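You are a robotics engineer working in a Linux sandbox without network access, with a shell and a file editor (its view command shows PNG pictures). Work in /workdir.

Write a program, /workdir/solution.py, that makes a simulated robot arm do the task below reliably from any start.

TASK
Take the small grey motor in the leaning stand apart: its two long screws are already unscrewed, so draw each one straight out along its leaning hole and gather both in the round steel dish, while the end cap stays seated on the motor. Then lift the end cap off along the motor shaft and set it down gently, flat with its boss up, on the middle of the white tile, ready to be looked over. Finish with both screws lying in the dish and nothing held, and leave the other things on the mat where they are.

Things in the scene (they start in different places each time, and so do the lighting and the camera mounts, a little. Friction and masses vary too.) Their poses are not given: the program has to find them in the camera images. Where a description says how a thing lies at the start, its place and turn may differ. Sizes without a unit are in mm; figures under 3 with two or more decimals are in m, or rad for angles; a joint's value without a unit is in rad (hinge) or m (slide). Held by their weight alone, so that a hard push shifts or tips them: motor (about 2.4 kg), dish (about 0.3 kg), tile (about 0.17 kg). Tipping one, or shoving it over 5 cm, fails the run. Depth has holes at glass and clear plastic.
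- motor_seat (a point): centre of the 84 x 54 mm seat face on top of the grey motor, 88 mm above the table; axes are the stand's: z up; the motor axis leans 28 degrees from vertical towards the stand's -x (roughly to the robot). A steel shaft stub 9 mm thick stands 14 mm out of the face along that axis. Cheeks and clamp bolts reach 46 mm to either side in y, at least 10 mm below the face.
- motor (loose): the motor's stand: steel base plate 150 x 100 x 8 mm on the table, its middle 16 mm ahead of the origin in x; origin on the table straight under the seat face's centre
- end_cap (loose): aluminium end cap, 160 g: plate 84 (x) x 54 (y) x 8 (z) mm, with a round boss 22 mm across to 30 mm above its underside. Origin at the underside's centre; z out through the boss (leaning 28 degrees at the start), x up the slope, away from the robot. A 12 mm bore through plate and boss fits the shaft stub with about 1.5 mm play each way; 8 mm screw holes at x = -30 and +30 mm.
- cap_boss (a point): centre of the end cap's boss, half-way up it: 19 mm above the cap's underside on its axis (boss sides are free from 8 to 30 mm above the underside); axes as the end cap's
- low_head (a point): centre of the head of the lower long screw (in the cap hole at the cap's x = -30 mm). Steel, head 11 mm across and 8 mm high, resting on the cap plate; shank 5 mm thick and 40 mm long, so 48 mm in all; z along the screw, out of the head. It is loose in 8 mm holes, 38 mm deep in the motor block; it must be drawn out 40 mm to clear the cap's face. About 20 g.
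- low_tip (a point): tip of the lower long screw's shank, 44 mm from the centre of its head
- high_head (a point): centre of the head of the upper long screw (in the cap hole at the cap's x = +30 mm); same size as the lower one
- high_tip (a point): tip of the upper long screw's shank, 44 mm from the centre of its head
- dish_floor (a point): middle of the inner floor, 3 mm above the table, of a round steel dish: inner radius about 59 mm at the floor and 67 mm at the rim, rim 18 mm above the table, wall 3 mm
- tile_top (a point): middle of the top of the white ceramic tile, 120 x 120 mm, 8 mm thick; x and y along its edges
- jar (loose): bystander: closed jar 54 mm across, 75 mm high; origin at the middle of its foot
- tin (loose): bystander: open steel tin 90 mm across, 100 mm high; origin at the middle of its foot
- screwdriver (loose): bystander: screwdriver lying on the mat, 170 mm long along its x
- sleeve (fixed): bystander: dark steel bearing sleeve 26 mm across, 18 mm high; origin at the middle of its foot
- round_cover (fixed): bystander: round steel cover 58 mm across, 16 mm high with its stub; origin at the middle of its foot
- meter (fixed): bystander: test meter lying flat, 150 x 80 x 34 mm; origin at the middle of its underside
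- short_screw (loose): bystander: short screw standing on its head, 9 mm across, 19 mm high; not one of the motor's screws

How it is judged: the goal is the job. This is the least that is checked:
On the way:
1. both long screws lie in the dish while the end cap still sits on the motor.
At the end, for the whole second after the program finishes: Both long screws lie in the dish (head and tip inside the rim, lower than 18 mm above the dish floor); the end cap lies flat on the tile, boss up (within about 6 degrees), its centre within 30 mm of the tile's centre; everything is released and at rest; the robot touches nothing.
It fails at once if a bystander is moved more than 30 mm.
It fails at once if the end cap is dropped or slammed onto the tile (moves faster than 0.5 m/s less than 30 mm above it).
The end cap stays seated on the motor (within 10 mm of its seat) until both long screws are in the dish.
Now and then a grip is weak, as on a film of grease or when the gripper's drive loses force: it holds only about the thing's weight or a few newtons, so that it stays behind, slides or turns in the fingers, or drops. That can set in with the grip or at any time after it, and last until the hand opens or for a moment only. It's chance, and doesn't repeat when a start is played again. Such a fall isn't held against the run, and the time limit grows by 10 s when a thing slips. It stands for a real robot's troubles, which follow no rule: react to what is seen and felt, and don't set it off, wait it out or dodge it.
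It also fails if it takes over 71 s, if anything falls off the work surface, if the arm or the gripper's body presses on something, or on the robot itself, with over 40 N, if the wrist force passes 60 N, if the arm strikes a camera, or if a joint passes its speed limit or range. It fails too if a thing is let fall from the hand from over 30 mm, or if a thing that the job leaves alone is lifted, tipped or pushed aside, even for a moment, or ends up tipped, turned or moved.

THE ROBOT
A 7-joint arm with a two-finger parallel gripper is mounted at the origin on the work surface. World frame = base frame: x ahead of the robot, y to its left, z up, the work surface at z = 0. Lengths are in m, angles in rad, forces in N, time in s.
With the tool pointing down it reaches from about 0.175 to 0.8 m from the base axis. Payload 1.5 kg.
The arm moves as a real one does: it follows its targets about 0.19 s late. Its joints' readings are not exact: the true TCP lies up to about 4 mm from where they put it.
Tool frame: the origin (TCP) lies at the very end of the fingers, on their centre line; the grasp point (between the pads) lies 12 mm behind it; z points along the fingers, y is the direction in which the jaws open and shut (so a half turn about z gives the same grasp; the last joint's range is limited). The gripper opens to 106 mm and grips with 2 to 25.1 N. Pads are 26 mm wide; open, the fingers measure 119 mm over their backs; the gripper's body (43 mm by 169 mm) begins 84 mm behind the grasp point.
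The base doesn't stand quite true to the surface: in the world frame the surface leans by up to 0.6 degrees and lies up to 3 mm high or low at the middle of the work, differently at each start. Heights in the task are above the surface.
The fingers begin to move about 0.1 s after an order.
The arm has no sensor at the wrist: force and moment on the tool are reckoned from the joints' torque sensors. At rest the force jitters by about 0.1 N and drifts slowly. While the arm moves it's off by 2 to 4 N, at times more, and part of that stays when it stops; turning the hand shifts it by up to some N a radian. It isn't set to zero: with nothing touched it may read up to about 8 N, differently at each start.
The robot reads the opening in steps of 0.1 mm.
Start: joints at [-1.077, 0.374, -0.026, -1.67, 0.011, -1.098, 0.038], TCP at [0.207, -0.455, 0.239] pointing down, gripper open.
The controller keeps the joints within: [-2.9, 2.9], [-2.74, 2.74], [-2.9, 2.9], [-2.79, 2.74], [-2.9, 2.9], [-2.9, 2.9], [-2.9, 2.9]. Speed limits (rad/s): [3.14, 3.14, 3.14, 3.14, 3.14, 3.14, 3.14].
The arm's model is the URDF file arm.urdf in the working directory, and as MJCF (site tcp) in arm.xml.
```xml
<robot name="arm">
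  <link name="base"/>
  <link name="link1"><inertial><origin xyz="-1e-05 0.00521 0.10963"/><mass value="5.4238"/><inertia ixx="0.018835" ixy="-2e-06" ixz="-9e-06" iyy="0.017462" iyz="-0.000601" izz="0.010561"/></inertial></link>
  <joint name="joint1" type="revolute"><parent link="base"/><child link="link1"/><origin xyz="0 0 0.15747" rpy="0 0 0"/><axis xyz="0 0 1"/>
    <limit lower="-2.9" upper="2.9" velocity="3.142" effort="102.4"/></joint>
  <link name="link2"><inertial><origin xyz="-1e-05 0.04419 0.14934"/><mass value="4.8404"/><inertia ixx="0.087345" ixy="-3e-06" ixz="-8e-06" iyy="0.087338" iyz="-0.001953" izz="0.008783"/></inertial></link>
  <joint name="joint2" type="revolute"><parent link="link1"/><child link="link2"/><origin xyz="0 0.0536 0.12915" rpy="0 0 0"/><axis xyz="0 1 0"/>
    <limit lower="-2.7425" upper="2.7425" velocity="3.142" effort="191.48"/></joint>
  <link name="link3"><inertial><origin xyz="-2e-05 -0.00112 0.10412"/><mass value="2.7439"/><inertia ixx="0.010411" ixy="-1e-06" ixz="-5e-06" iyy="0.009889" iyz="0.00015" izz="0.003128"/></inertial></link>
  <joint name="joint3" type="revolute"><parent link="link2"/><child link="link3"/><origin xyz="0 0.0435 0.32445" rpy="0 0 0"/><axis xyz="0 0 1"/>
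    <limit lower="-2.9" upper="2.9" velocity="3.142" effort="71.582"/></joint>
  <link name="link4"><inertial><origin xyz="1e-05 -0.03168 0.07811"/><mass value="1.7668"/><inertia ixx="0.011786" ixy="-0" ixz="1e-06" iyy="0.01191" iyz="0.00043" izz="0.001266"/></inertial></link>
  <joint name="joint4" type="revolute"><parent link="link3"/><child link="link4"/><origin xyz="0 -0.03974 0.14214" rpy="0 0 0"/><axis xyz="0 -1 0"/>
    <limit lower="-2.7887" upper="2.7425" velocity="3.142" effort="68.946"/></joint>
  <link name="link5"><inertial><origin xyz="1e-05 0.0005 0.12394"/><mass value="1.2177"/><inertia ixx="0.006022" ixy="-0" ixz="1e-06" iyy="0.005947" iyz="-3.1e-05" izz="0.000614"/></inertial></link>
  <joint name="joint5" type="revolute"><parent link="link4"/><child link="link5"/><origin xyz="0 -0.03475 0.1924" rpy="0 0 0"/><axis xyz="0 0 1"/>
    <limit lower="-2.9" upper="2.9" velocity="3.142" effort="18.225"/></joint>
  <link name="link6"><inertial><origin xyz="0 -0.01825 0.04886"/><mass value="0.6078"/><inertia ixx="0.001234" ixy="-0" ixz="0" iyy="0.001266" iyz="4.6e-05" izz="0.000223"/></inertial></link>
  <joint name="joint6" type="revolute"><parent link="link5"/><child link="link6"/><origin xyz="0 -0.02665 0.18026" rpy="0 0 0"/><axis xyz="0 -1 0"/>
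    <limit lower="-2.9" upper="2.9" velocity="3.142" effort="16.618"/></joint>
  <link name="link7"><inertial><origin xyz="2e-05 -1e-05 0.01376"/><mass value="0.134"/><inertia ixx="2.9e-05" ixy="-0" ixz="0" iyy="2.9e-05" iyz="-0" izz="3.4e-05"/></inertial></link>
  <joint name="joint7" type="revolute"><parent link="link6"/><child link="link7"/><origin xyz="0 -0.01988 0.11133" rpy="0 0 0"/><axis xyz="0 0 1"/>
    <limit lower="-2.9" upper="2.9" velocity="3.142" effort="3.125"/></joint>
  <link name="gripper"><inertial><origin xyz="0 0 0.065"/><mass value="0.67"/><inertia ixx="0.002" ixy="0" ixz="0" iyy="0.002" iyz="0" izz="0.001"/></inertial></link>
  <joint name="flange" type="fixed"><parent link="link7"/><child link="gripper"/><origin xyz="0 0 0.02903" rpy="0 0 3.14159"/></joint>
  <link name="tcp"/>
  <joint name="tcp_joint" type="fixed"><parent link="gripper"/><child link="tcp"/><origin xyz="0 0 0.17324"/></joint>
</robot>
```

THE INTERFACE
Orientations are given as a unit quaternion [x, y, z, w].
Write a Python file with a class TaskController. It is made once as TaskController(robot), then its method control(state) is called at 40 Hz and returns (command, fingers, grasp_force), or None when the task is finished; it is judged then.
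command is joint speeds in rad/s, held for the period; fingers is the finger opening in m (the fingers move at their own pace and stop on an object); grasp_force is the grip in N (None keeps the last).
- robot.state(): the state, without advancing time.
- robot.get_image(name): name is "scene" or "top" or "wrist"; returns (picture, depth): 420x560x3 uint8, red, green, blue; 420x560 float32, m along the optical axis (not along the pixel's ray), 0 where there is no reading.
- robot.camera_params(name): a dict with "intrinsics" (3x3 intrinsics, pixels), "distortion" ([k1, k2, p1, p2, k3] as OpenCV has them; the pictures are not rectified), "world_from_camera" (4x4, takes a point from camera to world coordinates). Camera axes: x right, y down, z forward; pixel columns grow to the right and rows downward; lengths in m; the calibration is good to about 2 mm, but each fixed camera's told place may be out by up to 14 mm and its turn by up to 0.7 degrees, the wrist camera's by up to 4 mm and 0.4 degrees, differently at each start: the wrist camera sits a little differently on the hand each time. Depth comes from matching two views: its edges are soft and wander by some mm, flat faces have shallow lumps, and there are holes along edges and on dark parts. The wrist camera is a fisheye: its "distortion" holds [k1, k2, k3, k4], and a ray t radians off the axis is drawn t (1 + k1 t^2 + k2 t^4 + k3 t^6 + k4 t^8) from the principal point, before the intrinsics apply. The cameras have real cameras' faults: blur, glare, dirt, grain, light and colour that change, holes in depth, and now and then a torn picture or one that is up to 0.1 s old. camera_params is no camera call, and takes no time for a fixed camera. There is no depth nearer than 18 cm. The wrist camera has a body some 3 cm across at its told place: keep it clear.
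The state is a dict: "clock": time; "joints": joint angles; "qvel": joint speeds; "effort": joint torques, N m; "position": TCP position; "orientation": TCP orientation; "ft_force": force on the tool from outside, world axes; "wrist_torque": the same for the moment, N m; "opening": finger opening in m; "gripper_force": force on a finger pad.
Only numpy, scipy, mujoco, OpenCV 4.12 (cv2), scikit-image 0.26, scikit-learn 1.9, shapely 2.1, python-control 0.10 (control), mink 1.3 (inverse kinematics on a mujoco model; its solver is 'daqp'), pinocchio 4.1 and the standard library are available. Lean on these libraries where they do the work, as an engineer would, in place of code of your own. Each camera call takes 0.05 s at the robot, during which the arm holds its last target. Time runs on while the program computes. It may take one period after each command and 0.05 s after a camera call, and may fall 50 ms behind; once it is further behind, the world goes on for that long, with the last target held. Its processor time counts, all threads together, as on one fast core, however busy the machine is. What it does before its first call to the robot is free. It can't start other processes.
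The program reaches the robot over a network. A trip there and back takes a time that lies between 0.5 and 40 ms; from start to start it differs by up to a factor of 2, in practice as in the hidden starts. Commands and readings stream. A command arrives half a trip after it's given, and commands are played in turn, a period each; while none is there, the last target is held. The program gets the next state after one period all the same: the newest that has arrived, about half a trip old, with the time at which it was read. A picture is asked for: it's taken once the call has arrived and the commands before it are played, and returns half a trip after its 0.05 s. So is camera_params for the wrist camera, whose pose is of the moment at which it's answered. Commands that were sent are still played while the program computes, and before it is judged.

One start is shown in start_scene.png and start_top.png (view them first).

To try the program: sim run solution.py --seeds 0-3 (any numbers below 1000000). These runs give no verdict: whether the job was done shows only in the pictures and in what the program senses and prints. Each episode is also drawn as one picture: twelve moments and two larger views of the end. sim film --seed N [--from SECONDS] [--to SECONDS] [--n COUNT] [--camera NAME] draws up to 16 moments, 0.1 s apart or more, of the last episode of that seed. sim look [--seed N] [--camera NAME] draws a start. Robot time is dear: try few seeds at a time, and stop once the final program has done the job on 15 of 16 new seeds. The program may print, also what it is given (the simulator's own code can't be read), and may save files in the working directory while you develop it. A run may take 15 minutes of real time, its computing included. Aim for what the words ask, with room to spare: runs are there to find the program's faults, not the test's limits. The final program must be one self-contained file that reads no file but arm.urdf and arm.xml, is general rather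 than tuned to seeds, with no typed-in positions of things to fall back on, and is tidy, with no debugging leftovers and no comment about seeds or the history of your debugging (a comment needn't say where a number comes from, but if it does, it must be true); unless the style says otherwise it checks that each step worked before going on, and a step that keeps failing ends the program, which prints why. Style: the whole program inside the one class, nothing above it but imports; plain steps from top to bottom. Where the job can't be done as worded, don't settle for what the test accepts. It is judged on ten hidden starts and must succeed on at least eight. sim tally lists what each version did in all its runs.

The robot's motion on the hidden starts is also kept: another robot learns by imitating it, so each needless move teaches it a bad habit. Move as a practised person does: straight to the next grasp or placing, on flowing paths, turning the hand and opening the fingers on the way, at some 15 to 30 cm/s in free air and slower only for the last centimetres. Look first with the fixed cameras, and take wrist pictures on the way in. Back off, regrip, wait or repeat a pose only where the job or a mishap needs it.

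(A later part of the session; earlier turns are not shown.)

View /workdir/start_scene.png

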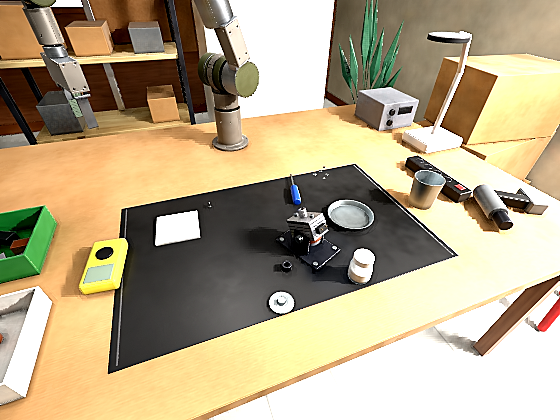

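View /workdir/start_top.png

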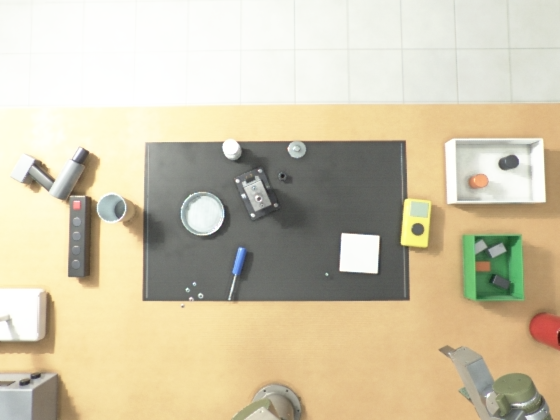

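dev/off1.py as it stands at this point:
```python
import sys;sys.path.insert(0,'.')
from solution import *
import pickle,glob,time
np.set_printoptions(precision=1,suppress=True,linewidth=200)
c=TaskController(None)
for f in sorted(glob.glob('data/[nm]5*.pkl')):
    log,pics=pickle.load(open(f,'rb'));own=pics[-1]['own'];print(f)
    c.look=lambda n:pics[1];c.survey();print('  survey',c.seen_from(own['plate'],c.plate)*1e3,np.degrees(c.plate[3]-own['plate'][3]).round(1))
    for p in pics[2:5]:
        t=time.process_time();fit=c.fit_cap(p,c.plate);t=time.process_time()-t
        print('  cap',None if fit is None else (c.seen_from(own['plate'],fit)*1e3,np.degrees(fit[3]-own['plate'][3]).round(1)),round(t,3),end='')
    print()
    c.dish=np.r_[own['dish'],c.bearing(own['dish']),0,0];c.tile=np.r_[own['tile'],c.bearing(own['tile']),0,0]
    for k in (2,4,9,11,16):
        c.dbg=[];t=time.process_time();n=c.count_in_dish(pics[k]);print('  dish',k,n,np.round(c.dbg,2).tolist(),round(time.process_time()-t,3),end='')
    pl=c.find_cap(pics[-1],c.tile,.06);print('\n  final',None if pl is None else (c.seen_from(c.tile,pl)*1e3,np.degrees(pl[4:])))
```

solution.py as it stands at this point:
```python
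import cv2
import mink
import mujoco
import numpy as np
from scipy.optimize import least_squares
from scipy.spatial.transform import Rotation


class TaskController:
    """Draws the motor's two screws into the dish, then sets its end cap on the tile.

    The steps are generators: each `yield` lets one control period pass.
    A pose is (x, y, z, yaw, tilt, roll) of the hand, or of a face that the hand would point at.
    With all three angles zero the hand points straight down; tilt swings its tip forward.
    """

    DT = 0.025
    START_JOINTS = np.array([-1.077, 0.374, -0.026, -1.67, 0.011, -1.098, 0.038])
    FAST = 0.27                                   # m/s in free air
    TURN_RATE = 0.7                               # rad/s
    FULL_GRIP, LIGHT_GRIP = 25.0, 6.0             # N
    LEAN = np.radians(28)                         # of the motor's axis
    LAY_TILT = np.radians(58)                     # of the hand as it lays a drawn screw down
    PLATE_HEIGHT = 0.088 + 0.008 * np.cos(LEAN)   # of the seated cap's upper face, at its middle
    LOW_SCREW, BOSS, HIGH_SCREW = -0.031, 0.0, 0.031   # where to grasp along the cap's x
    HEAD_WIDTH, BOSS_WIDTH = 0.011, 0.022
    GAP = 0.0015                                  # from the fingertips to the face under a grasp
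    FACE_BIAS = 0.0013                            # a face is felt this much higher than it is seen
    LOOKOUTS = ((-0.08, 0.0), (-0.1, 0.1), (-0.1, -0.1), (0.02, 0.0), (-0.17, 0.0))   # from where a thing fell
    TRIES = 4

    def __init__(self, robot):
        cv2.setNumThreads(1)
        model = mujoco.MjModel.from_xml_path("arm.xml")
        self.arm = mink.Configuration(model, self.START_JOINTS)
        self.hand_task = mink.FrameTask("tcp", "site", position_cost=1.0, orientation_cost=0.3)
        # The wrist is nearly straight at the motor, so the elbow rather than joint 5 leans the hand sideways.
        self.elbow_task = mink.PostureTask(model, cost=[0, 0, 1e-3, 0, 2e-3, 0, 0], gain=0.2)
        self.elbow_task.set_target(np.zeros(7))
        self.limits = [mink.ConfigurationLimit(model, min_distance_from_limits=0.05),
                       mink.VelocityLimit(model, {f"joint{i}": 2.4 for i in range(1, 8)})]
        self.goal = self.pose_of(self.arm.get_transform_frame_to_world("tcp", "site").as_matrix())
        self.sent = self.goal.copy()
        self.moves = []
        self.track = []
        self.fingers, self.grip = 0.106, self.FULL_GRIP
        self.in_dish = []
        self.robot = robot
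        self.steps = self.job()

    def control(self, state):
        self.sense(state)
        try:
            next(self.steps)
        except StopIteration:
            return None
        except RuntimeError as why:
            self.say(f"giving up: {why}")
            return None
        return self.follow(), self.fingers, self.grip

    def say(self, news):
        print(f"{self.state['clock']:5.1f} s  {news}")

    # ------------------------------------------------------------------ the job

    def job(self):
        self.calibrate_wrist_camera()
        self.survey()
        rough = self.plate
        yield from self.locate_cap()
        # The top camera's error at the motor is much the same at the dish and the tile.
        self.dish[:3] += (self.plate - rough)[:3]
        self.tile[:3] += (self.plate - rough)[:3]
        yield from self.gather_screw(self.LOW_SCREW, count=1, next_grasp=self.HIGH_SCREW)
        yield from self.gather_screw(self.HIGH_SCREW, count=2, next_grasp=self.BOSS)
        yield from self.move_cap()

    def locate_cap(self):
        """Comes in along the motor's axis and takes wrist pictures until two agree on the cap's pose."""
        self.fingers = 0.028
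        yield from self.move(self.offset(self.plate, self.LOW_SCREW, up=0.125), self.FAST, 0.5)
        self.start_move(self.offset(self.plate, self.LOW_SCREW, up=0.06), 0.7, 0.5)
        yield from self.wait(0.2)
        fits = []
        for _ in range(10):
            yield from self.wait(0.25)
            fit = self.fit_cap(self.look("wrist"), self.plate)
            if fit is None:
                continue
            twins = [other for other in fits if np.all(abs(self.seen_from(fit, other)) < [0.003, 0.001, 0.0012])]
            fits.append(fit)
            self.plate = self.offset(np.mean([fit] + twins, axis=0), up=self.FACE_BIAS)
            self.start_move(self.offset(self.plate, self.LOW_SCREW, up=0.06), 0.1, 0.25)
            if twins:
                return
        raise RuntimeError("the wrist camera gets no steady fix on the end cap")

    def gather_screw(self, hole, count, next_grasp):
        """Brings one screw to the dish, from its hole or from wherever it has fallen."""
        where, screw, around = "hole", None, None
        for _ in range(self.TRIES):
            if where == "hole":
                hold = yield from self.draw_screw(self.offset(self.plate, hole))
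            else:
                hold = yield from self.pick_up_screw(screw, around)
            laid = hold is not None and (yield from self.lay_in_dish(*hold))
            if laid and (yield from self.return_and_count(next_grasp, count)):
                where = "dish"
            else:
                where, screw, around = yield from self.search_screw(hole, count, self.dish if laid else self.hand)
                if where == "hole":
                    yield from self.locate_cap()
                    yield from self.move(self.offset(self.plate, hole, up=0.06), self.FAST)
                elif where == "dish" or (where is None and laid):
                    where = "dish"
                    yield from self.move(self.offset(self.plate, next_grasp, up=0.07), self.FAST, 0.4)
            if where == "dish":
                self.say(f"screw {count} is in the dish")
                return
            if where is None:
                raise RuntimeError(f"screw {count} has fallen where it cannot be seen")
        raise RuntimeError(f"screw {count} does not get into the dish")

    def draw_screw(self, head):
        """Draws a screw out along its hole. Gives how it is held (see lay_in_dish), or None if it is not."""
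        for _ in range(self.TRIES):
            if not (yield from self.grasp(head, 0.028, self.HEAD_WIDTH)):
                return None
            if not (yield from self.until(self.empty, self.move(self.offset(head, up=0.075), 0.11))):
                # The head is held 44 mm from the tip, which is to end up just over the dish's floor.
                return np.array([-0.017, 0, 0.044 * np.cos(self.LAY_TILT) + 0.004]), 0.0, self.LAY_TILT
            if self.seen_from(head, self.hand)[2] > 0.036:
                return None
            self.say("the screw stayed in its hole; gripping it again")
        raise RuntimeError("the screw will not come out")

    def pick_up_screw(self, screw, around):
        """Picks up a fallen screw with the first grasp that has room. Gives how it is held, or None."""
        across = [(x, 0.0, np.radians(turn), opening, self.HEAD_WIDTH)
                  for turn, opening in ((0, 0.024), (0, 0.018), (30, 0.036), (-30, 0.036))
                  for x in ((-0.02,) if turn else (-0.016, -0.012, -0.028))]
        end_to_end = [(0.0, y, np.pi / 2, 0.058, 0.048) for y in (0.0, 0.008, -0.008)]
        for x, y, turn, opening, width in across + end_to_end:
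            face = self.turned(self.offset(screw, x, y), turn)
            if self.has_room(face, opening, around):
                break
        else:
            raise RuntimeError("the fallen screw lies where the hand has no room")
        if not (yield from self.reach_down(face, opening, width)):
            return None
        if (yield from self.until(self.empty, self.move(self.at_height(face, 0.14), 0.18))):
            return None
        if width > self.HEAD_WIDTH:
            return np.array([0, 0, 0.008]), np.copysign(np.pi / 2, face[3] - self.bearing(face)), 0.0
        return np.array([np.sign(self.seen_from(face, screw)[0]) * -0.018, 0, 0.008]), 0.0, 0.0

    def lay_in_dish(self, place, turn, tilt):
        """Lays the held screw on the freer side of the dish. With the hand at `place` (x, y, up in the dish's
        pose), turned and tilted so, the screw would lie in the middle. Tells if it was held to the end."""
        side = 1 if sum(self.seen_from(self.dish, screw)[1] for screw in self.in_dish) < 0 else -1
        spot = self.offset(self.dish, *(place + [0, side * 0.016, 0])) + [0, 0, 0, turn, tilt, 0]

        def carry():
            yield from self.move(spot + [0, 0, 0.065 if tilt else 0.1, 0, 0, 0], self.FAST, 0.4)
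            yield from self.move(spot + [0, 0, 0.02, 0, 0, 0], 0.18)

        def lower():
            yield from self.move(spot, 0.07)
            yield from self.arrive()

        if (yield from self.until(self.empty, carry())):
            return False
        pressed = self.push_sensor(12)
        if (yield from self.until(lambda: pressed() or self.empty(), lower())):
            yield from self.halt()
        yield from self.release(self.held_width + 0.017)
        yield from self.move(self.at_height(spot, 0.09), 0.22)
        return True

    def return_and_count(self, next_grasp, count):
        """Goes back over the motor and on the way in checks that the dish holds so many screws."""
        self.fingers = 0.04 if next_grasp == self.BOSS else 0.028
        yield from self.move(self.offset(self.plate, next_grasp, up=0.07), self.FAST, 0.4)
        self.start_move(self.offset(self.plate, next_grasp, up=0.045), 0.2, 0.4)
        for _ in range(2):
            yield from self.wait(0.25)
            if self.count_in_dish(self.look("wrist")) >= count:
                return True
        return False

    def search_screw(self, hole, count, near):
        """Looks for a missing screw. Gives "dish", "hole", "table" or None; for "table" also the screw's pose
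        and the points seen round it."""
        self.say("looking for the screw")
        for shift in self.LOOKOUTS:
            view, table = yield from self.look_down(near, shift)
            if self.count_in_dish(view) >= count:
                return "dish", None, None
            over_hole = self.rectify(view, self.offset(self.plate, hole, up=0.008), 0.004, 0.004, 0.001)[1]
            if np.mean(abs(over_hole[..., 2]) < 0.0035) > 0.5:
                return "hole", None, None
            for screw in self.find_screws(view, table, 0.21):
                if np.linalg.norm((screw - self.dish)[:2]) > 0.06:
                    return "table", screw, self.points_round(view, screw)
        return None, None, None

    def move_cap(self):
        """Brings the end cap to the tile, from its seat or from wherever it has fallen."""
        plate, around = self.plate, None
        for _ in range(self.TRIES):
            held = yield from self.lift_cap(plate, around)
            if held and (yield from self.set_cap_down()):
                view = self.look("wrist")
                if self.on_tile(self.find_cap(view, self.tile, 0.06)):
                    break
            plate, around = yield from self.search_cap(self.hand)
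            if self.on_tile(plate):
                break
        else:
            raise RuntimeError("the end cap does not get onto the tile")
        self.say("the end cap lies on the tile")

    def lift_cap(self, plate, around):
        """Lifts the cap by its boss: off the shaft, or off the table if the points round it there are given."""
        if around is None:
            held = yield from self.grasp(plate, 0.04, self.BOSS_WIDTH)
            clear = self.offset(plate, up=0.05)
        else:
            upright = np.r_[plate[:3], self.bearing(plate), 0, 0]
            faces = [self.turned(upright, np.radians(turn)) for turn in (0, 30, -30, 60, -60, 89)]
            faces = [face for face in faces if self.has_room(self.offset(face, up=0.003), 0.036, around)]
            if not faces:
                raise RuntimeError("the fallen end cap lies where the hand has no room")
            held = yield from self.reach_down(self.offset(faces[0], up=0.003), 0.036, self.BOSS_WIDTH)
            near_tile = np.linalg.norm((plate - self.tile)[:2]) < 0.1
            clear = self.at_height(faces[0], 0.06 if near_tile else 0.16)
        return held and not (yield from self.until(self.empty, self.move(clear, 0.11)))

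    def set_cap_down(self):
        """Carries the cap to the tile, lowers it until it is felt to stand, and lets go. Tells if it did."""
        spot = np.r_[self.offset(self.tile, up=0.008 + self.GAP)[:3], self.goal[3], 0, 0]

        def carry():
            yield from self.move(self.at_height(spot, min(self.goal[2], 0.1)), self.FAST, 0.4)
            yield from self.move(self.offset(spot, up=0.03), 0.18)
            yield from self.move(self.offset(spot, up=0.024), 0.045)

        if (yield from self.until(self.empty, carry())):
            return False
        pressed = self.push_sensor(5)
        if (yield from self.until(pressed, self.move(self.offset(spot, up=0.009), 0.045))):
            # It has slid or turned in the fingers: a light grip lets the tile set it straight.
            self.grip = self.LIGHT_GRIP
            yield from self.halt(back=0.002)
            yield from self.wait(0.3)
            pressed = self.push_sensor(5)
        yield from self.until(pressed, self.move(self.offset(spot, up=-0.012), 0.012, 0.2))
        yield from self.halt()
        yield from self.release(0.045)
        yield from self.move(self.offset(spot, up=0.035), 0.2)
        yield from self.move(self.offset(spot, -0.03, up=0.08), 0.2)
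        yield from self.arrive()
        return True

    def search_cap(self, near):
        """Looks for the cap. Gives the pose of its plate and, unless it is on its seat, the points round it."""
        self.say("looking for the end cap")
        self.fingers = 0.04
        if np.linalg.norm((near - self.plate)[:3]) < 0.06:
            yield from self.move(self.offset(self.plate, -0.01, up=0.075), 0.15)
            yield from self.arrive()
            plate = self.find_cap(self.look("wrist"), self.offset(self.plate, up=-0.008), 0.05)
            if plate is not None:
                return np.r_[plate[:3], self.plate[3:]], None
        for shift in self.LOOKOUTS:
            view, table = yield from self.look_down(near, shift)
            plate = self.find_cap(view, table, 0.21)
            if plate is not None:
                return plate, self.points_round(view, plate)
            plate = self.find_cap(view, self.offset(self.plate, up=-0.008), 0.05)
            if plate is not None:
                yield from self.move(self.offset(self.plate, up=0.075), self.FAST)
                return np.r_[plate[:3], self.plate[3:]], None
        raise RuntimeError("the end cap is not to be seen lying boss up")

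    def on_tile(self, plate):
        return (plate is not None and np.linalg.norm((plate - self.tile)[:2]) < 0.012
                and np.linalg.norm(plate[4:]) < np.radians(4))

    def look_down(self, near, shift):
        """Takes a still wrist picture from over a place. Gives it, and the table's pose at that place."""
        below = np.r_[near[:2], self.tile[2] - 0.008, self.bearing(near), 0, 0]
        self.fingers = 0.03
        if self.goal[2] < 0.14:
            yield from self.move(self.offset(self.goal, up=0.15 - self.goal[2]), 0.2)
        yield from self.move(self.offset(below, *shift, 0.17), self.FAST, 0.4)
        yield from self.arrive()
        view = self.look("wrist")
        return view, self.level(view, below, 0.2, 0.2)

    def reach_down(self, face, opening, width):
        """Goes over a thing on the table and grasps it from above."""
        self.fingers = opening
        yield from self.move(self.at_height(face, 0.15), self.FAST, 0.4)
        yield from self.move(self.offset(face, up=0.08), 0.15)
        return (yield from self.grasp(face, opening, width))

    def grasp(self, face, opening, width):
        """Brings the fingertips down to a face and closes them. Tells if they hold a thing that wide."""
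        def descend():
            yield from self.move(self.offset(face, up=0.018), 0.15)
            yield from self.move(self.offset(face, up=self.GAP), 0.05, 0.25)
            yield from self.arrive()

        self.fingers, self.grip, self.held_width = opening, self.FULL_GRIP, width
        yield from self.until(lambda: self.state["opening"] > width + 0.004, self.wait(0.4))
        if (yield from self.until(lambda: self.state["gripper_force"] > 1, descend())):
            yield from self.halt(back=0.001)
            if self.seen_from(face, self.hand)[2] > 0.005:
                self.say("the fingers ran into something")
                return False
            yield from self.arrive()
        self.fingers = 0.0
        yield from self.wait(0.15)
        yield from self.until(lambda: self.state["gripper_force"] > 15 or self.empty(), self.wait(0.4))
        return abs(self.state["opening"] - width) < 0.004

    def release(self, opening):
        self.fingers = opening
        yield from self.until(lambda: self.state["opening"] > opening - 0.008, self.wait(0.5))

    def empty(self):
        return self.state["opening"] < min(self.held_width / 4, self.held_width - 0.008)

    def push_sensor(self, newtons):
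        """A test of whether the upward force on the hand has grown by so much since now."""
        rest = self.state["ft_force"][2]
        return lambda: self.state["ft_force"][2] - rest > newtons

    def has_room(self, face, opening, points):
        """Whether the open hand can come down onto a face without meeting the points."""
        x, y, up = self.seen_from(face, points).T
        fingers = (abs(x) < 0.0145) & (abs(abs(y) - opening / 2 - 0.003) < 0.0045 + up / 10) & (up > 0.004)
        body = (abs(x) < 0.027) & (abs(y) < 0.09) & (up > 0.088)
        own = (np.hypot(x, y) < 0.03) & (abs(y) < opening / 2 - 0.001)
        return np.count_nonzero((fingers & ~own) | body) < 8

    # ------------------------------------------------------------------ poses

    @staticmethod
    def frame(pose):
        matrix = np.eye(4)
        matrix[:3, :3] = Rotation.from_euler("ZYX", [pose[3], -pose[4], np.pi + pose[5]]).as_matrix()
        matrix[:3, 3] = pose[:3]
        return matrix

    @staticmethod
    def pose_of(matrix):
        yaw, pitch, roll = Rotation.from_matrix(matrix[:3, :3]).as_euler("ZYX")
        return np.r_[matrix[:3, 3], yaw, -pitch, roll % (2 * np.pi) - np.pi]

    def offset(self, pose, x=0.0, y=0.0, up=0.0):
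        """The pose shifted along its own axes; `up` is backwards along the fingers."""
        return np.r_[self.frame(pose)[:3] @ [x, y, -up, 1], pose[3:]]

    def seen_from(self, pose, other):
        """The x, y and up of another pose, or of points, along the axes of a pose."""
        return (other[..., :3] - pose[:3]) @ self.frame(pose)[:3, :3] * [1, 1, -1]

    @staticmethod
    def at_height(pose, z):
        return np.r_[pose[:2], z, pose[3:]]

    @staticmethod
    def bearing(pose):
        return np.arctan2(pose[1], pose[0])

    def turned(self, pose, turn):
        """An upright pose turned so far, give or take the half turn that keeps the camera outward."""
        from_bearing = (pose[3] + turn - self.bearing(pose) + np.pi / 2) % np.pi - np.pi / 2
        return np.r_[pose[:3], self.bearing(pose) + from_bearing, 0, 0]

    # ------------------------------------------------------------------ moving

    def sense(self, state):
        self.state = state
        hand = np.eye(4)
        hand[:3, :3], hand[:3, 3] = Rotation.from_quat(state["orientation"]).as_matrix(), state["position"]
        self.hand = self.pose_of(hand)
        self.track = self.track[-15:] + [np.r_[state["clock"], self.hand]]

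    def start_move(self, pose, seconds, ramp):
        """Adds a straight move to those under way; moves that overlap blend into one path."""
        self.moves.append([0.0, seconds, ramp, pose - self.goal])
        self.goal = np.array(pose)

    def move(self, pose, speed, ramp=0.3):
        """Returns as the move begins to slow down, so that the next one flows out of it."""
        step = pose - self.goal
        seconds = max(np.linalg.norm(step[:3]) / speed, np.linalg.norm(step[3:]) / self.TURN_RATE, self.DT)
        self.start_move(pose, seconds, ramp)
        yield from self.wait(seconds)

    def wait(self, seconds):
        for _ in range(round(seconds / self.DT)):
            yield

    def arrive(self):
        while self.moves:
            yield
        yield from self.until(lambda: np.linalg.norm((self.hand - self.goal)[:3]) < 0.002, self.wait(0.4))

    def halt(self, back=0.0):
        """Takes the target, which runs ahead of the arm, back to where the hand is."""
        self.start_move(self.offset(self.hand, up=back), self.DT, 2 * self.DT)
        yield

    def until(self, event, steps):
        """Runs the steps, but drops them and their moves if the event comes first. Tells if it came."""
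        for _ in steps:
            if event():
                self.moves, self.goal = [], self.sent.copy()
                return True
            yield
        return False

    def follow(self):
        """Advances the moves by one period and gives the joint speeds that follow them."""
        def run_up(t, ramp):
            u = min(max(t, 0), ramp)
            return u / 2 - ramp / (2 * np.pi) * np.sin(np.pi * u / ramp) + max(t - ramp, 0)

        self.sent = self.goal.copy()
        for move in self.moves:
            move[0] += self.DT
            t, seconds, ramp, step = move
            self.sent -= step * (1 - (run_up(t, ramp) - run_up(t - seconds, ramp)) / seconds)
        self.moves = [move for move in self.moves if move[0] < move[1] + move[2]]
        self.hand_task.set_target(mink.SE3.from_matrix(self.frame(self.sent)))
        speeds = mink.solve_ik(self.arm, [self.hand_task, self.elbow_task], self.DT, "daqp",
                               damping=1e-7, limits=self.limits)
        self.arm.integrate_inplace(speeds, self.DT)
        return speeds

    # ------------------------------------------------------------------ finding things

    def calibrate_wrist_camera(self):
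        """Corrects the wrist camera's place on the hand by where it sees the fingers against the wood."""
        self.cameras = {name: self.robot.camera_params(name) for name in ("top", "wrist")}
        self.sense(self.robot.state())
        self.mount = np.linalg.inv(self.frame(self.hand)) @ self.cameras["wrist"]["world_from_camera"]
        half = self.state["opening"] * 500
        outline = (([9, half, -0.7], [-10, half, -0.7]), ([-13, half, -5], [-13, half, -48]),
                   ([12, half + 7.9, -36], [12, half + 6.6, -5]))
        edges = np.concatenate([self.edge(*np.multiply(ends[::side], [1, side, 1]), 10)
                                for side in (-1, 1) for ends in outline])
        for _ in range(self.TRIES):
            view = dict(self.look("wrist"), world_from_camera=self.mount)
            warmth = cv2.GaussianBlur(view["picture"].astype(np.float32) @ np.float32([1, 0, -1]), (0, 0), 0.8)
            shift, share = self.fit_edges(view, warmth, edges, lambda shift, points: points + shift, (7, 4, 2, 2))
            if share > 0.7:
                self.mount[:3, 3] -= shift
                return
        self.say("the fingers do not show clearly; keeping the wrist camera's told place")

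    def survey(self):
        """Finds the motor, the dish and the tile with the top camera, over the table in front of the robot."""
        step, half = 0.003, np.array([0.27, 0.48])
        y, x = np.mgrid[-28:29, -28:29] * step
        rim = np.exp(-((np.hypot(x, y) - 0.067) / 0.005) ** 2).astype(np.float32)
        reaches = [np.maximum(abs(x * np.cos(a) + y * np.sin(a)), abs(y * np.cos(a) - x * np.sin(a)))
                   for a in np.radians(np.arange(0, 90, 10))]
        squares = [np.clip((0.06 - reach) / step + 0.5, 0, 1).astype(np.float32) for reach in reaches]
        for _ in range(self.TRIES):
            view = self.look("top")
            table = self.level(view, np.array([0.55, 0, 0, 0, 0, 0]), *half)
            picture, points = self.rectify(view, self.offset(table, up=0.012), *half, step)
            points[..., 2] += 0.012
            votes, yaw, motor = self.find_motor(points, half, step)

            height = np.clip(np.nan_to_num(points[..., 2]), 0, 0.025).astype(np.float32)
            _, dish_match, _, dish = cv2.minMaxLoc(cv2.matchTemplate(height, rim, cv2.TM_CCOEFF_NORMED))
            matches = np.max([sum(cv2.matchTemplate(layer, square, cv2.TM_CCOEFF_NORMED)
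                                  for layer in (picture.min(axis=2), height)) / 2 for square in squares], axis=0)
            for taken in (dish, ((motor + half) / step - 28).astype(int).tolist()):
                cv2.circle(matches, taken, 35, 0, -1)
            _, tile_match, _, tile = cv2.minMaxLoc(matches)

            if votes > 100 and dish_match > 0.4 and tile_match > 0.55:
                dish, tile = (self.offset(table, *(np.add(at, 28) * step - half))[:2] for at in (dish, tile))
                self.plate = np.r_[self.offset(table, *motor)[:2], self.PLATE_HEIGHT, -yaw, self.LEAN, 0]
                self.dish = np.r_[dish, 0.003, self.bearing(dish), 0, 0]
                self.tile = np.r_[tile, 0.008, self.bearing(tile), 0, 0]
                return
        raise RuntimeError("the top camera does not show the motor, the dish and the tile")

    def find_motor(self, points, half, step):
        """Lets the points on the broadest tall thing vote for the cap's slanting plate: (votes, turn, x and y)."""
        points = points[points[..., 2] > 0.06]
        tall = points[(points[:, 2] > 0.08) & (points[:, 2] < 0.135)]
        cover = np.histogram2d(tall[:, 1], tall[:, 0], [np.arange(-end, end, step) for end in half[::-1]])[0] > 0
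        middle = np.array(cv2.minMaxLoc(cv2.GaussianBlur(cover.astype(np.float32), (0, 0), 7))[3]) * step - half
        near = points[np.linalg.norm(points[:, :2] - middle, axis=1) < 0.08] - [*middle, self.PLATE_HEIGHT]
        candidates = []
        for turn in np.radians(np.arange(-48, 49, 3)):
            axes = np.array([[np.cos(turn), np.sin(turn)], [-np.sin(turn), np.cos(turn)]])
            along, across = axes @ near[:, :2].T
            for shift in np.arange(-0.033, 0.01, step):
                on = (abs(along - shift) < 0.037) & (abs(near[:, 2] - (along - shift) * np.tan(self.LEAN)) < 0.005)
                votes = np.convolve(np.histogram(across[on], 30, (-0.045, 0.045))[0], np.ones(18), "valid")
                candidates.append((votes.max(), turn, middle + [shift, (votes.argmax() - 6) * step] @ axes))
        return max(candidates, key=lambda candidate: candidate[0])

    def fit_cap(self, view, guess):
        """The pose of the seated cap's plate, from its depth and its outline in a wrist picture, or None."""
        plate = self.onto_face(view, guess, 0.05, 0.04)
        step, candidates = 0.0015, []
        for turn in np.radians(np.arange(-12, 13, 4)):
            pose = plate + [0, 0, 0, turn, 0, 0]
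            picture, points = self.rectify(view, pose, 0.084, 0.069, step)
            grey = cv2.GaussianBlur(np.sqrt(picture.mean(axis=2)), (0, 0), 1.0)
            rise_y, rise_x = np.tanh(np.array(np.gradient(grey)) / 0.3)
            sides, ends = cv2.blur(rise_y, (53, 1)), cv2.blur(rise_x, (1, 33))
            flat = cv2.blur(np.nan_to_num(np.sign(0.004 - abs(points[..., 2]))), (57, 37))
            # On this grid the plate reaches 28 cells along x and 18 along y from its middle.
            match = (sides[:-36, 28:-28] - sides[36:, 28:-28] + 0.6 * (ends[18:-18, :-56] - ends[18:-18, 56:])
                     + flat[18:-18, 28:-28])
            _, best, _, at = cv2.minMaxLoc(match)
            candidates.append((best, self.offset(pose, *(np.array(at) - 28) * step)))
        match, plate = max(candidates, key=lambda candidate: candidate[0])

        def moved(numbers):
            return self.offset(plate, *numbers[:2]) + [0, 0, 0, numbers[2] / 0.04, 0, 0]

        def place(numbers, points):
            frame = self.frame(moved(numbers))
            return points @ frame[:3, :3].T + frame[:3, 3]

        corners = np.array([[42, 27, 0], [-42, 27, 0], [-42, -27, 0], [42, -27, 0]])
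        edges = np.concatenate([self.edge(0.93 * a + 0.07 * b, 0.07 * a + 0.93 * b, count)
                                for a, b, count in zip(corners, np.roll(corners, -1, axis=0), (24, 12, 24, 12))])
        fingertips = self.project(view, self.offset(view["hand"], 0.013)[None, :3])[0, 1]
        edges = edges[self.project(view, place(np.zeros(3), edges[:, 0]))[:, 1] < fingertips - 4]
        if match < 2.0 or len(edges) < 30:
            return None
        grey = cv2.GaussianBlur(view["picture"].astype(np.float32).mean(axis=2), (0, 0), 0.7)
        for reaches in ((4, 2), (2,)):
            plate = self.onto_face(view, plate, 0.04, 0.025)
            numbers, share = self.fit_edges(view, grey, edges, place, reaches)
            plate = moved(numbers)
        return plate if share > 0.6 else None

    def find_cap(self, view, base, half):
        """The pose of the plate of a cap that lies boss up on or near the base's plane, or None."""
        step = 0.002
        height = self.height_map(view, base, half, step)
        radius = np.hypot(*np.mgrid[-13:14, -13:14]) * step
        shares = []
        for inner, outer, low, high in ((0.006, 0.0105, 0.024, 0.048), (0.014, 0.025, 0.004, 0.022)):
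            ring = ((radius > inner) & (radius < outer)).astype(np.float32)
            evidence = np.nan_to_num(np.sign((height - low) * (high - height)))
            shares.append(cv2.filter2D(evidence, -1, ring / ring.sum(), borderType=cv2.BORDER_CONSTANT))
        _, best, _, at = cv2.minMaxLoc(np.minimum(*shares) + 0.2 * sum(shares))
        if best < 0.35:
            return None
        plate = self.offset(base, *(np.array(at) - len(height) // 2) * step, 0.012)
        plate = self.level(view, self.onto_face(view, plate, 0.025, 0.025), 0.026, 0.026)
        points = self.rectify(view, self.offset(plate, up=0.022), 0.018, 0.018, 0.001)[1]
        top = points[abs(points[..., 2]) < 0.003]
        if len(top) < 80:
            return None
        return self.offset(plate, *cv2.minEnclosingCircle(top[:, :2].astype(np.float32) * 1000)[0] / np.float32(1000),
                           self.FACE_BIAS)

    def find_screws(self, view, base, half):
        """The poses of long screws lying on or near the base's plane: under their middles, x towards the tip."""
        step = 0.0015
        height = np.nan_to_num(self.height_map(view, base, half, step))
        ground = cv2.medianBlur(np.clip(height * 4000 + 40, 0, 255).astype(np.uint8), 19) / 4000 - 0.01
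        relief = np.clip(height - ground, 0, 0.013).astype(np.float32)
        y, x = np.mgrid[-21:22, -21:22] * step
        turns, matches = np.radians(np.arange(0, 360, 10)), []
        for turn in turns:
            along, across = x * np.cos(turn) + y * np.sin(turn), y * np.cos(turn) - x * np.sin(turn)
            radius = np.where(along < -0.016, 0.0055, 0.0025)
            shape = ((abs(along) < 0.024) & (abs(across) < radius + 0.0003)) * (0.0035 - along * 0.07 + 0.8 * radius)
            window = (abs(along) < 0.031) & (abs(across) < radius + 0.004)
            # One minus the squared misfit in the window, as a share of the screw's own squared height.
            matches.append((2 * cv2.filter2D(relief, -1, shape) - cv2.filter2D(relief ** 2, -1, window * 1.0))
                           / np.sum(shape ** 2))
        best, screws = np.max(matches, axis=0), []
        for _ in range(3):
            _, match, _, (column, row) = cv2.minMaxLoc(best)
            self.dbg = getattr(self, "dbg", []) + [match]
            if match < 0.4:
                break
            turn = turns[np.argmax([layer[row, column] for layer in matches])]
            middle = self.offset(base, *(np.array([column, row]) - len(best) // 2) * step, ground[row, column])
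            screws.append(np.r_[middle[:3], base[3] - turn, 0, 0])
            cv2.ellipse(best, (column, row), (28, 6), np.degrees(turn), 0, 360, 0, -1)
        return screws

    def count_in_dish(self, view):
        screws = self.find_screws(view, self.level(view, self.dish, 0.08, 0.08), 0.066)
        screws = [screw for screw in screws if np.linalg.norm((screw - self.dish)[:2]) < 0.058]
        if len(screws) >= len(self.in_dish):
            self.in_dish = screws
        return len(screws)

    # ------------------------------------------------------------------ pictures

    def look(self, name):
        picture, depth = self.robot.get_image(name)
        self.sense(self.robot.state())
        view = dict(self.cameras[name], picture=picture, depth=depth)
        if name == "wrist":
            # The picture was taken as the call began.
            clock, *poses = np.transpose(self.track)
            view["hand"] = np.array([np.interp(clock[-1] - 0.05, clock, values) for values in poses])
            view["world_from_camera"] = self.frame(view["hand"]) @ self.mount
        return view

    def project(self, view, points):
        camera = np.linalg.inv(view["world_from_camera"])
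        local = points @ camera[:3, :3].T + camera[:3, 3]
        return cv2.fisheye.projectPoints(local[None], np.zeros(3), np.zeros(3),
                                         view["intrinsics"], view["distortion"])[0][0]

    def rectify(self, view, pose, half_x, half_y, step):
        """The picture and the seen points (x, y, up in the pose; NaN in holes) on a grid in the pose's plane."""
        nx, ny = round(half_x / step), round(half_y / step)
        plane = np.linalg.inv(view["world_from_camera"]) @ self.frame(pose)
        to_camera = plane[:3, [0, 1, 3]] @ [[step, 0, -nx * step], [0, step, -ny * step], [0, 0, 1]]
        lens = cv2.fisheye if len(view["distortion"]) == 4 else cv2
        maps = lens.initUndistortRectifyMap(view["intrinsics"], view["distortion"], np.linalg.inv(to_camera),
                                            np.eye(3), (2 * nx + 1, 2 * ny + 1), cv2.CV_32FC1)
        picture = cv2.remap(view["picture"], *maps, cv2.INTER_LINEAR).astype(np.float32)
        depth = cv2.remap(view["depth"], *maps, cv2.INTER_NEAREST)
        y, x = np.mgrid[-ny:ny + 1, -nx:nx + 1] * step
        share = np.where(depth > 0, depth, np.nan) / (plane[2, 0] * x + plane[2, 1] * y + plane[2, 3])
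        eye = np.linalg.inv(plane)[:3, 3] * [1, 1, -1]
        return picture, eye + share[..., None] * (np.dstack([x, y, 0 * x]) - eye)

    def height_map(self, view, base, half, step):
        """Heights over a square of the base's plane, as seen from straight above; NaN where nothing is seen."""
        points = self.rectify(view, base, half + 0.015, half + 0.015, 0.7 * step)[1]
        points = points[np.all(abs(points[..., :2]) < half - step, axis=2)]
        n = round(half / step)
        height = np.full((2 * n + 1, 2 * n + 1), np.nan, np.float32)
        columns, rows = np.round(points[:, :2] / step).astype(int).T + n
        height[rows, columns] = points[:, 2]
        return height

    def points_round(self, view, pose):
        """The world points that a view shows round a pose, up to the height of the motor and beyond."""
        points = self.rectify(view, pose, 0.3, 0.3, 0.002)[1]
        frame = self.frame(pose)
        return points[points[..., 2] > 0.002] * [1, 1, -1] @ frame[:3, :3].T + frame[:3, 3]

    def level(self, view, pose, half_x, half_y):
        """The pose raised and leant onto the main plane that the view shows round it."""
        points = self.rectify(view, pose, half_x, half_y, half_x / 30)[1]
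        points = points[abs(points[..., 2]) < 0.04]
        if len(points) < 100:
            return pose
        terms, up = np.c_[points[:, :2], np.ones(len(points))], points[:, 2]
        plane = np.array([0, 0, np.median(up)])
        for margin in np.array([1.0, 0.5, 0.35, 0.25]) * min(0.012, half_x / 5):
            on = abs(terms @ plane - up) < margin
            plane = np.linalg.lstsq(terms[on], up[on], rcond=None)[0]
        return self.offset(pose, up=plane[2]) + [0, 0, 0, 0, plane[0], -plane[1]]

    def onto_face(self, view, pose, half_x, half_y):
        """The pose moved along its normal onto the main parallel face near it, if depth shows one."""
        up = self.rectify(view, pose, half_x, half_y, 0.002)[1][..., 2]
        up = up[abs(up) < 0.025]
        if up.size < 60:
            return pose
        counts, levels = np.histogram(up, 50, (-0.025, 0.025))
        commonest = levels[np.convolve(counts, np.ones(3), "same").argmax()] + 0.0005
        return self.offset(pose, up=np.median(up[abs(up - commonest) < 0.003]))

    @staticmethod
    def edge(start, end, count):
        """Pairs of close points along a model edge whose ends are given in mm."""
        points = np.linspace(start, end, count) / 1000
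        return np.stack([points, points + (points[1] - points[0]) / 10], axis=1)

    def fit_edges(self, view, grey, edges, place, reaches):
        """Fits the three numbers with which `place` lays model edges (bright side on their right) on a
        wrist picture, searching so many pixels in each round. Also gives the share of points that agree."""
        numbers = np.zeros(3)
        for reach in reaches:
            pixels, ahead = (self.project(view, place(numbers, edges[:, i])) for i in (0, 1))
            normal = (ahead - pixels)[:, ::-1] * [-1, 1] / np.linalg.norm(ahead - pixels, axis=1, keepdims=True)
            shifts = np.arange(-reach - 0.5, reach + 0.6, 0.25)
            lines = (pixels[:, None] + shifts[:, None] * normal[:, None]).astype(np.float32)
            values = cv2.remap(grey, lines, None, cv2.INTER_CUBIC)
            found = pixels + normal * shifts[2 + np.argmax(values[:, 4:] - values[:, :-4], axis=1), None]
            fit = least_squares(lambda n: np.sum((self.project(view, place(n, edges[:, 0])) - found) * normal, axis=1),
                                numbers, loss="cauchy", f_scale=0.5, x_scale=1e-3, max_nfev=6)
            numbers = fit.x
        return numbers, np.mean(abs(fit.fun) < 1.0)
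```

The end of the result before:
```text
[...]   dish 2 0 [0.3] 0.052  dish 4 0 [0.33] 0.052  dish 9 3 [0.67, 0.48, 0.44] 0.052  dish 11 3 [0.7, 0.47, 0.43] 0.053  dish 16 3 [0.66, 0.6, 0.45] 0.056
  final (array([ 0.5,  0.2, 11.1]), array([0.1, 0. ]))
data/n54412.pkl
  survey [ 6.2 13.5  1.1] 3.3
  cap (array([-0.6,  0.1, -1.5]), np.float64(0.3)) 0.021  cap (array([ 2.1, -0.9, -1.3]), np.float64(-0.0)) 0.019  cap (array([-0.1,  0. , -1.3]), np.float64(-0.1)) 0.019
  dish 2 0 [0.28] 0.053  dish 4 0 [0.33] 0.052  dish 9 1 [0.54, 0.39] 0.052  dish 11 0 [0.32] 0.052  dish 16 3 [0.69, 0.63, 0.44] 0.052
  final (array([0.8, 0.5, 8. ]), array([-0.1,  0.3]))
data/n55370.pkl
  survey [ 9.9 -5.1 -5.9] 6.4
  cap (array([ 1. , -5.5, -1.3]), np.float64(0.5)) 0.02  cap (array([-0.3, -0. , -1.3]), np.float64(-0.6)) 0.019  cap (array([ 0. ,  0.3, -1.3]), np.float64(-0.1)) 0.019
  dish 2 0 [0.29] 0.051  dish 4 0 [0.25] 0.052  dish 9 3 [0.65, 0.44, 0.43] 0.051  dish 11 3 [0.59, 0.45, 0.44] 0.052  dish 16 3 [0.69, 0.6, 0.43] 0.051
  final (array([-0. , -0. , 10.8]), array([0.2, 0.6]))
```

```bash
cd /workdir; cat > dev/off2.py <<'E'
import sys;sys.path.insert(0,'.')
from solution import *
import pickle,glob,time
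c=TaskController(None);cols=[]
for f in sorted(glob.glob('data/[nm]5*.pkl')):
    log,pics=pickle.load(open(f,'rb'));own=pics[-1]['own'];c.dish=np.r_[own['dish'],c.bearing(own['dish']),0,0];a=[]
    for k in (11,16):
        base=c.level(pics[k],c.dish,.08,.08);h=c.height_map(pics[k],base,.075,.0015);im=c.rectify(pics[k],base,.075,.075,.0015)[0]
        v=cv2.applyColorMap(np.clip((np.nan_to_num(h)+.005)/.02*255,0,255).astype(np.uint8),cv2.COLORMAP_TURBO);v[np.isnan(h)]=0
        a+=[im.astype(np.uint8)[...,::-1],v]
    cols.append(np.vstack(a))
cv2.imwrite('pics/a.png',cv2.resize(np.hstack(cols),None,fx=1.6,fy=1.6,interpolation=cv2.INTER_NEAREST))
E
python dev/off2.py
```

View /workdir/pics/a.png

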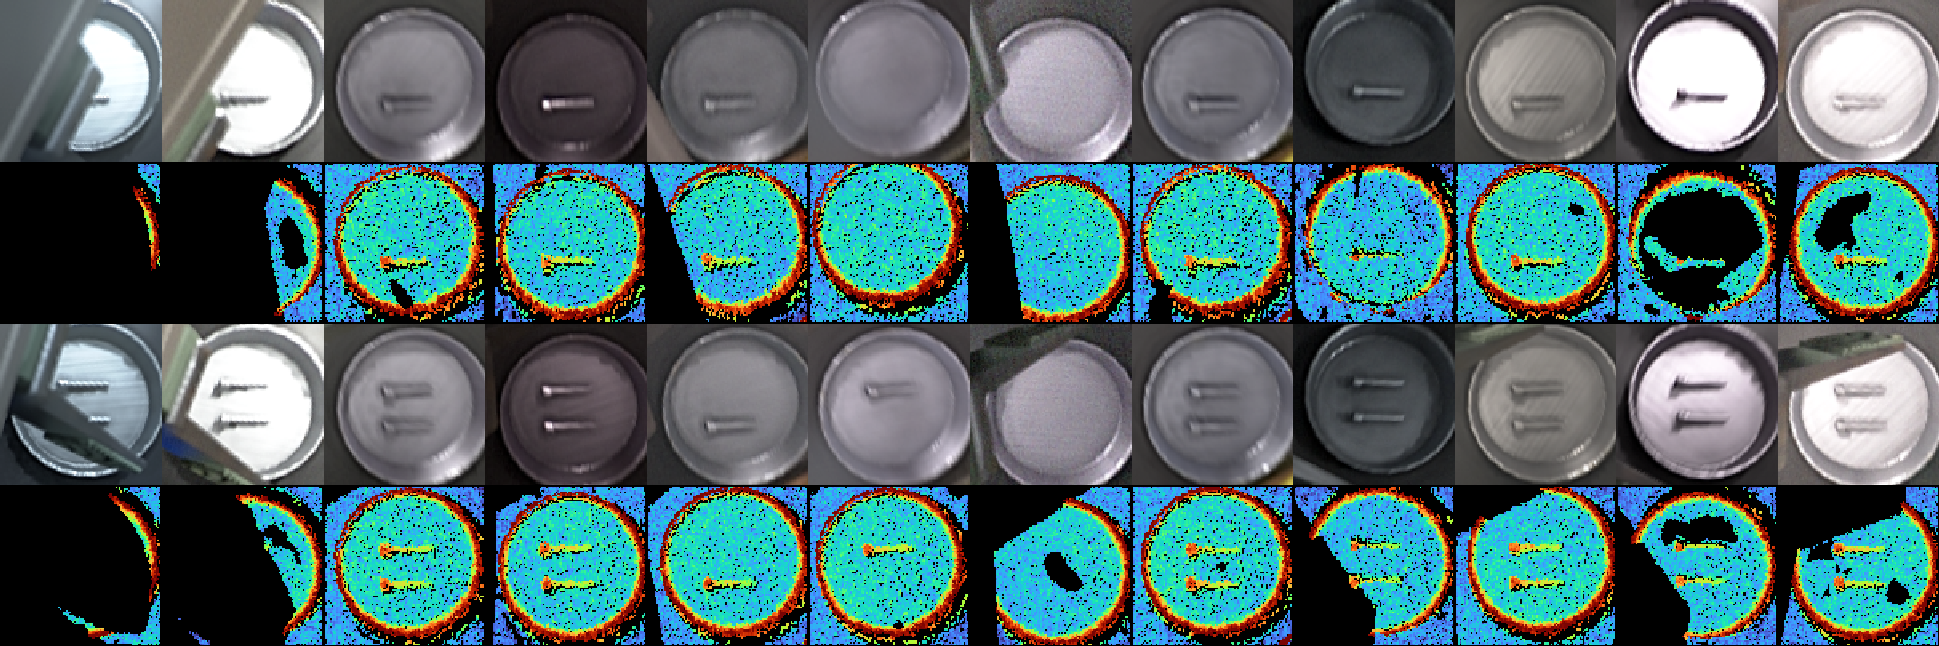

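```bash
cd /workdir; cat > dev/ed1.py <<'E'
import re
s=open('solution.py').read()
def rep(a,b):
    global s
    assert s.count(a)==1,(s.count(a),a);s=s.replace(a,b)
def func(name,new):
    global s
    m=re.search(r'    def %s\(.*?(?=\n    (?:def |@static|# ---)|\Z)'%name,s,re.S);assert m,name
    s=s[:m.start()]+new.strip('\n')+'\n'+s[m.end():]
def save(): open('solution.py','w').write(s)
E
cat > dev/e.py <<'E'
exec(open('dev/ed1.py').read())
rep('''        yield from self.move(self.at_height(spot, 0.09), 0.22)
        return True''','''        return True''')
func('return_and_count','''
    def return_and_count(self, next_grasp, count):
        """Withdraws from the dish and goes back over the motor, checking on the way that the dish holds
        so many screws."""
        self.fingers = max(self.fingers, 0.028)
        yield from self.move(self.goal + [0, 0, 0.015, 0, 0, 0], 0.15)
        yield from self.move(self.offset(self.dish, -0.06, up=0.095) + [0, 0, 0, 0, self.LEAN, 0], self.FAST, 0.4)
        self.fingers = 0.04 if next_grasp == self.BOSS else 0.028
        seconds = self.start_move(self.offset(self.plate, next_grasp, up=0.065), self.FAST, 0.4)
        seen = False
        for share in (0.25, 0.25, 0.5):
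            yield from self.wait(share * seconds)
            seen = seen or self.count_in_dish(self.look("wrist")) >= count
        return seen
''')
func('start_move','''
    def start_move(self, pose, speed, ramp=0.3):
        """Adds a straight move to those under way; moves that overlap blend into one path.
        Gives the time until it begins to slow down."""
        step = pose - self.goal
        seconds = max(np.linalg.norm(step[:3]) / speed, np.linalg.norm(step[3:]) / self.TURN_RATE, self.DT)
        self.moves.append([0.0, seconds, ramp, step])
        self.goal = np.array(pose)
        return seconds
''')
func('move','''
    def move(self, pose, speed, ramp=0.3):
        """Returns as the move begins to slow down, so that the next one flows out of it."""
        yield from self.wait(self.start_move(pose, speed, ramp))
''')
rep("self.start_move(self.offset(self.hand, up=back), self.DT, 2 * self.DT)","self.start_move(self.offset(self.hand, up=back), self.FAST, 2 * self.DT)")
rep("up=0.06), 0.7, 0.5)","up=0.06), 0.09, 0.5)")
rep("up=0.06), 0.1, 0.25)","up=0.06), 0.15, 0.25)")
func('find_screws','''
    def find_screws(self, view, base, half):
        """The poses of long screws lying on or near the base's plane: under their middles, x towards the tip."""
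        step = 0.002
        height = np.nan_to_num(self.height_map(view, base, half, step))
        ground = cv2.medianBlur(np.clip(height * 4000 + 40, 0, 255).astype(np.uint8), 15) / 4000 - 0.01
        relief = np.clip(height - ground, 0, 0.009).astype(np.float32)
        y, x = np.mgrid[-16:17, -16:17].astype(np.float32) * step
        turns, matches = np.radians(np.arange(0, 360, 12)).tolist(), []
        for turn in turns:
            along, across = x * np.cos(turn) + y * np.sin(turn), y * np.cos(turn) - x * np.sin(turn)
            radius = np.where(along < -0.016, 0.0055, 0.0025)
            inside = np.clip(np.minimum(0.024 - abs(along), radius - abs(across)) / step + 0.6, 0, 1)
            shape = inside * np.minimum(0.0035 - 0.07 * along + 0.7 * radius, 0.009)
            window = (abs(along) < 0.031) & (abs(across) < radius + 0.004)
            # One minus the squared misfit in the window, as a share of the screw's own squared height.
            matches.append((2 * cv2.filter2D(relief, -1, shape) - cv2.filter2D(relief ** 2, -1, window * 1.0))
                           / np.sum(shape ** 2))
        matches, screws, taken = np.array(matches), [], np.zeros(height.shape, np.uint8)
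        candidates = np.argwhere(matches > 0.45)
        self.dbg = []
        for index, row, column in candidates[np.argsort(-matches[matches > 0.45])]:
            reach = 0.02 / step * np.array([np.cos(turns[index]), np.sin(turns[index])])
            head, tip = (np.round([column, row] + sign * reach).astype(int).tolist() for sign in (-1, 1))
            line = cv2.line(np.zeros_like(taken), head, tip, 1)
            if np.sum(line & taken) < 0.25 * np.sum(line):
                self.dbg.append(matches[index, row, column])
                cv2.line(taken, head, tip, 1, 4)
                middle = self.offset(base, *(np.array([column, row]) - len(height) // 2) * step, ground[row, column])
                screws.append(np.r_[middle[:3], base[3] - turns[index], 0, 0])
        return screws
''')
func('height_map','''
    def height_map(self, view, base, half, step):
        """Heights over a square of the base's plane, as seen from straight above; NaN where nothing is seen."""
        points = self.rectify(view, base, half + 0.015, half + 0.015, step / 2)[1]
        points = points[np.all(abs(points[..., :2]) < half - step, axis=2)]
        n = round(half / step)
        columns, rows = np.round(points[:, :2] / step).astype(int).T + n
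        total, count = (cv2.GaussianBlur(np.bincount(rows * (2 * n + 1) + columns, weights, (2 * n + 1) ** 2)
                                         .reshape(2 * n + 1, -1), (3, 3), 0.4)
                        for weights in (points[:, 2], np.ones(len(points))))
        return (total / np.where(count > 0.2, count, np.nan)).astype(np.float32)
''')
a=s.index('        plate = self.onto_face(view, guess, 0.05, 0.04)');b=s.index('        def moved(numbers)')
body=s[a:b]
s=s[:a]+'        match, plate = self.match_outline(view, guess)\n\n'+s[b:]
rep('    def fit_cap(','''    def match_outline(self, view, guess):
        """Seeks the cap's plate, flat and brighter than its surroundings, near a guess: (match, pose)."""
'''+body.replace("match, plate = max(","return max(")+'    def fit_cap(')
rep('''                self.dish = np.r_[dish''','''                self.plate[3] = self.match_outline(view, self.plate + [0, 0, table[2], 0, 0, 0])[1][3]
                self.dish = np.r_[dish''')
save()
E
python dev/e.py; sed -i 's/for k in (2,4,9,11,16)/for k in (2,9,11,16)/' dev/off1.py; OMP_NUM_THREADS=1 python dev/off1.py | grep -v "  cap"
```

```text
data/m51650.pkl
  survey [ 7.7 -1.5 -4.7] -2.6
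  dish 2 0 [] 0.032  dish 9 0 [] 0.032  dish 11 0 [] 0.032  dish 16 1 [0.46] 0.033
  final (array([0.7, 0.5, 6.8]), array([-0.2,  0.3]))
data/m52794.pkl
  survey [-3.   6.1  7.3] -0.1
  dish 2 0 [] 0.033  dish 9 0 [] 0.033  dish 11 0 [] 0.033  dish 16 0 [] 0.033
  final (array([ 1.4,  3.9, 10.2]), array([ 0. , -0.3]))
data/m53672.pkl
  survey [-2.7 -4.4  0.6] 0.7
  dish 2 0 [] 0.034  dish 9 6 [0.87, 0.59, 0.53, 0.52, 0.49, 0.49] 0.037  dish 11 5 [0.81, 0.59, 0.55, 0.54, 0.51] 0.037  dish 16 7 [0.89, 0.83, 0.55, 0.53, 0.52, 0.51, 0.5] 0.038
  final (array([1.4, 0.3, 9.2]), array([-0.5,  0.1]))
data/m54135.pkl
  survey [6.8 2.5 0.2] 2.9
  dish 2 2 [0.48, 0.45] 0.034  dish 9 7 [0.81, 0.55, 0.54, 0.54, 0.53, 0.51, 0.49] 0.036  dish 11 6 [0.74, 0.55, 0.52, 0.51, 0.5, 0.47, 0.47, 0.46] 0.036  dish 16 6 [0.85, 0.85, 0.56, 0.54, 0.53, 0.52] 0.037
  final (array([ 1.2,  0.4, 11.6]), array([-0.2,  0.2]))
data/m55412.pkl
  survey [21.6  0.1 -7.7] 1.7
  dish 2 0 [] 0.034  dish 9 4 [0.87, 0.57, 0.52, 0.52] 0.036  dish 11 7 [0.78, 0.58, 0.55, 0.51, 0.5, 0.49, 0.46] 0.037  dish 16 5 [0.84, 0.54, 0.54, 0.51, 0.45] 0.038
  final None
data/m56485.pkl
  survey [ 3.9 10.5 -0.2] 0.2
  dish 2 0 [] 0.034  dish 9 0 [] 0.034  dish 11 0 [] 0.034  dish 16 5 [0.8, 0.53, 0.53, 0.51, 0.48] 0.035
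  final (array([ 0.4,  1. , 11.6]), array([-0.7, -0.3]))
data/m57334.pkl
  survey [ 4.6 15.1 -1.8] -1.1
  dish 2 1 [0.45] 0.034  dish 9 0 [] 0.034  dish 11 3 [0.68, 0.55, 0.47, 0.46, 0.46, 0.46] 0.035  dish 16 0 [] 0.034
  final (array([-2.1, -2.1, 11.7]), array([-0.8,  0.4]))
data/m57629.pkl
  survey [ 2.  -6.  -0.3] -0.7
  dish 2 0 [] 0.034  dish 9 5 [0.89, 0.58, 0.57, 0.57, 0.56] 0.037  dish 11 5 [0.76, 0.54, 0.54, 0.51, 0.5] 0.036  dish 16 7 [0.88, 0.84, 0.56, 0.55, 0.54, 0.53, 0.48] 0.037
  final (array([ 0.6, -0.4, 10.4]), array([-0.3,  0.4]))
data/n53554.pkl
  survey [ -0.6 -19.3   4.2] -1.1
  dish 2 0 [] 0.034  dish 9 9 [0.86, 0.55, 0.54, 0.53, 0.52, 0.5, 0.48, 0.47, 0.46] 0.037  dish 11 4 [0.7, 0.52, 0.51, 0.48] 0.035  dish 16 7 [0.84, 0.84, 0.53, 0.52, 0.52, 0.48, 0.46] 0.036
  final (array([ 0.6,  0.4, 11.1]), array([-0.6, -0.6]))
data/n54125.pkl
  survey [16.8 -6.6 -5.1] 1.6
  dish 2 0 [] 0.033  dish 9 5 [0.89, 0.57, 0.53, 0.53, 0.47] 0.035  dish 11 5 [0.86, 0.61, 0.51, 0.5, 0.48] 0.035  dish 16 8 [0.86, 0.83, 0.56, 0.55, 0.54, 0.51, 0.48, 0.46] 0.035
  final (array([ 0.5,  0.2, 11.1]), array([0.1, 0. ]))
data/n54412.pkl
  survey [ 6.2 13.5  1.1] -0.7
  dish 2 1 [0.57, 0.51] 0.034  dish 9 7 [0.88, 0.57, 0.56, 0.55, 0.54, 0.54, 0.53] 0.037  dish 11 4 [0.69, 0.55, 0.47, 0.46] 0.034  dish 16 8 [0.87, 0.85, 0.52, 0.51, 0.51, 0.51, 0.49, 0.46] 0.036
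  final (array([0.8, 0.5, 8. ]), array([-0. ,  0.3]))
data/n55370.pkl
  survey [ 9.9 -5.1 -5.9] -1.6
  dish 2 0 [] 0.032  dish 9 6 [0.9, 0.55, 0.55, 0.53, 0.51, 0.49] 0.035  dish 11 5 [0.81, 0.52, 0.5, 0.48, 0.48] 0.034  dish 16 9 [0.91, 0.87, 0.57, 0.55, 0.55, 0.54, 0.52, 0.51, 0.47] 0.036
  final (array([-0. , -0. , 10.8]), array([0.2, 0.6]))
```

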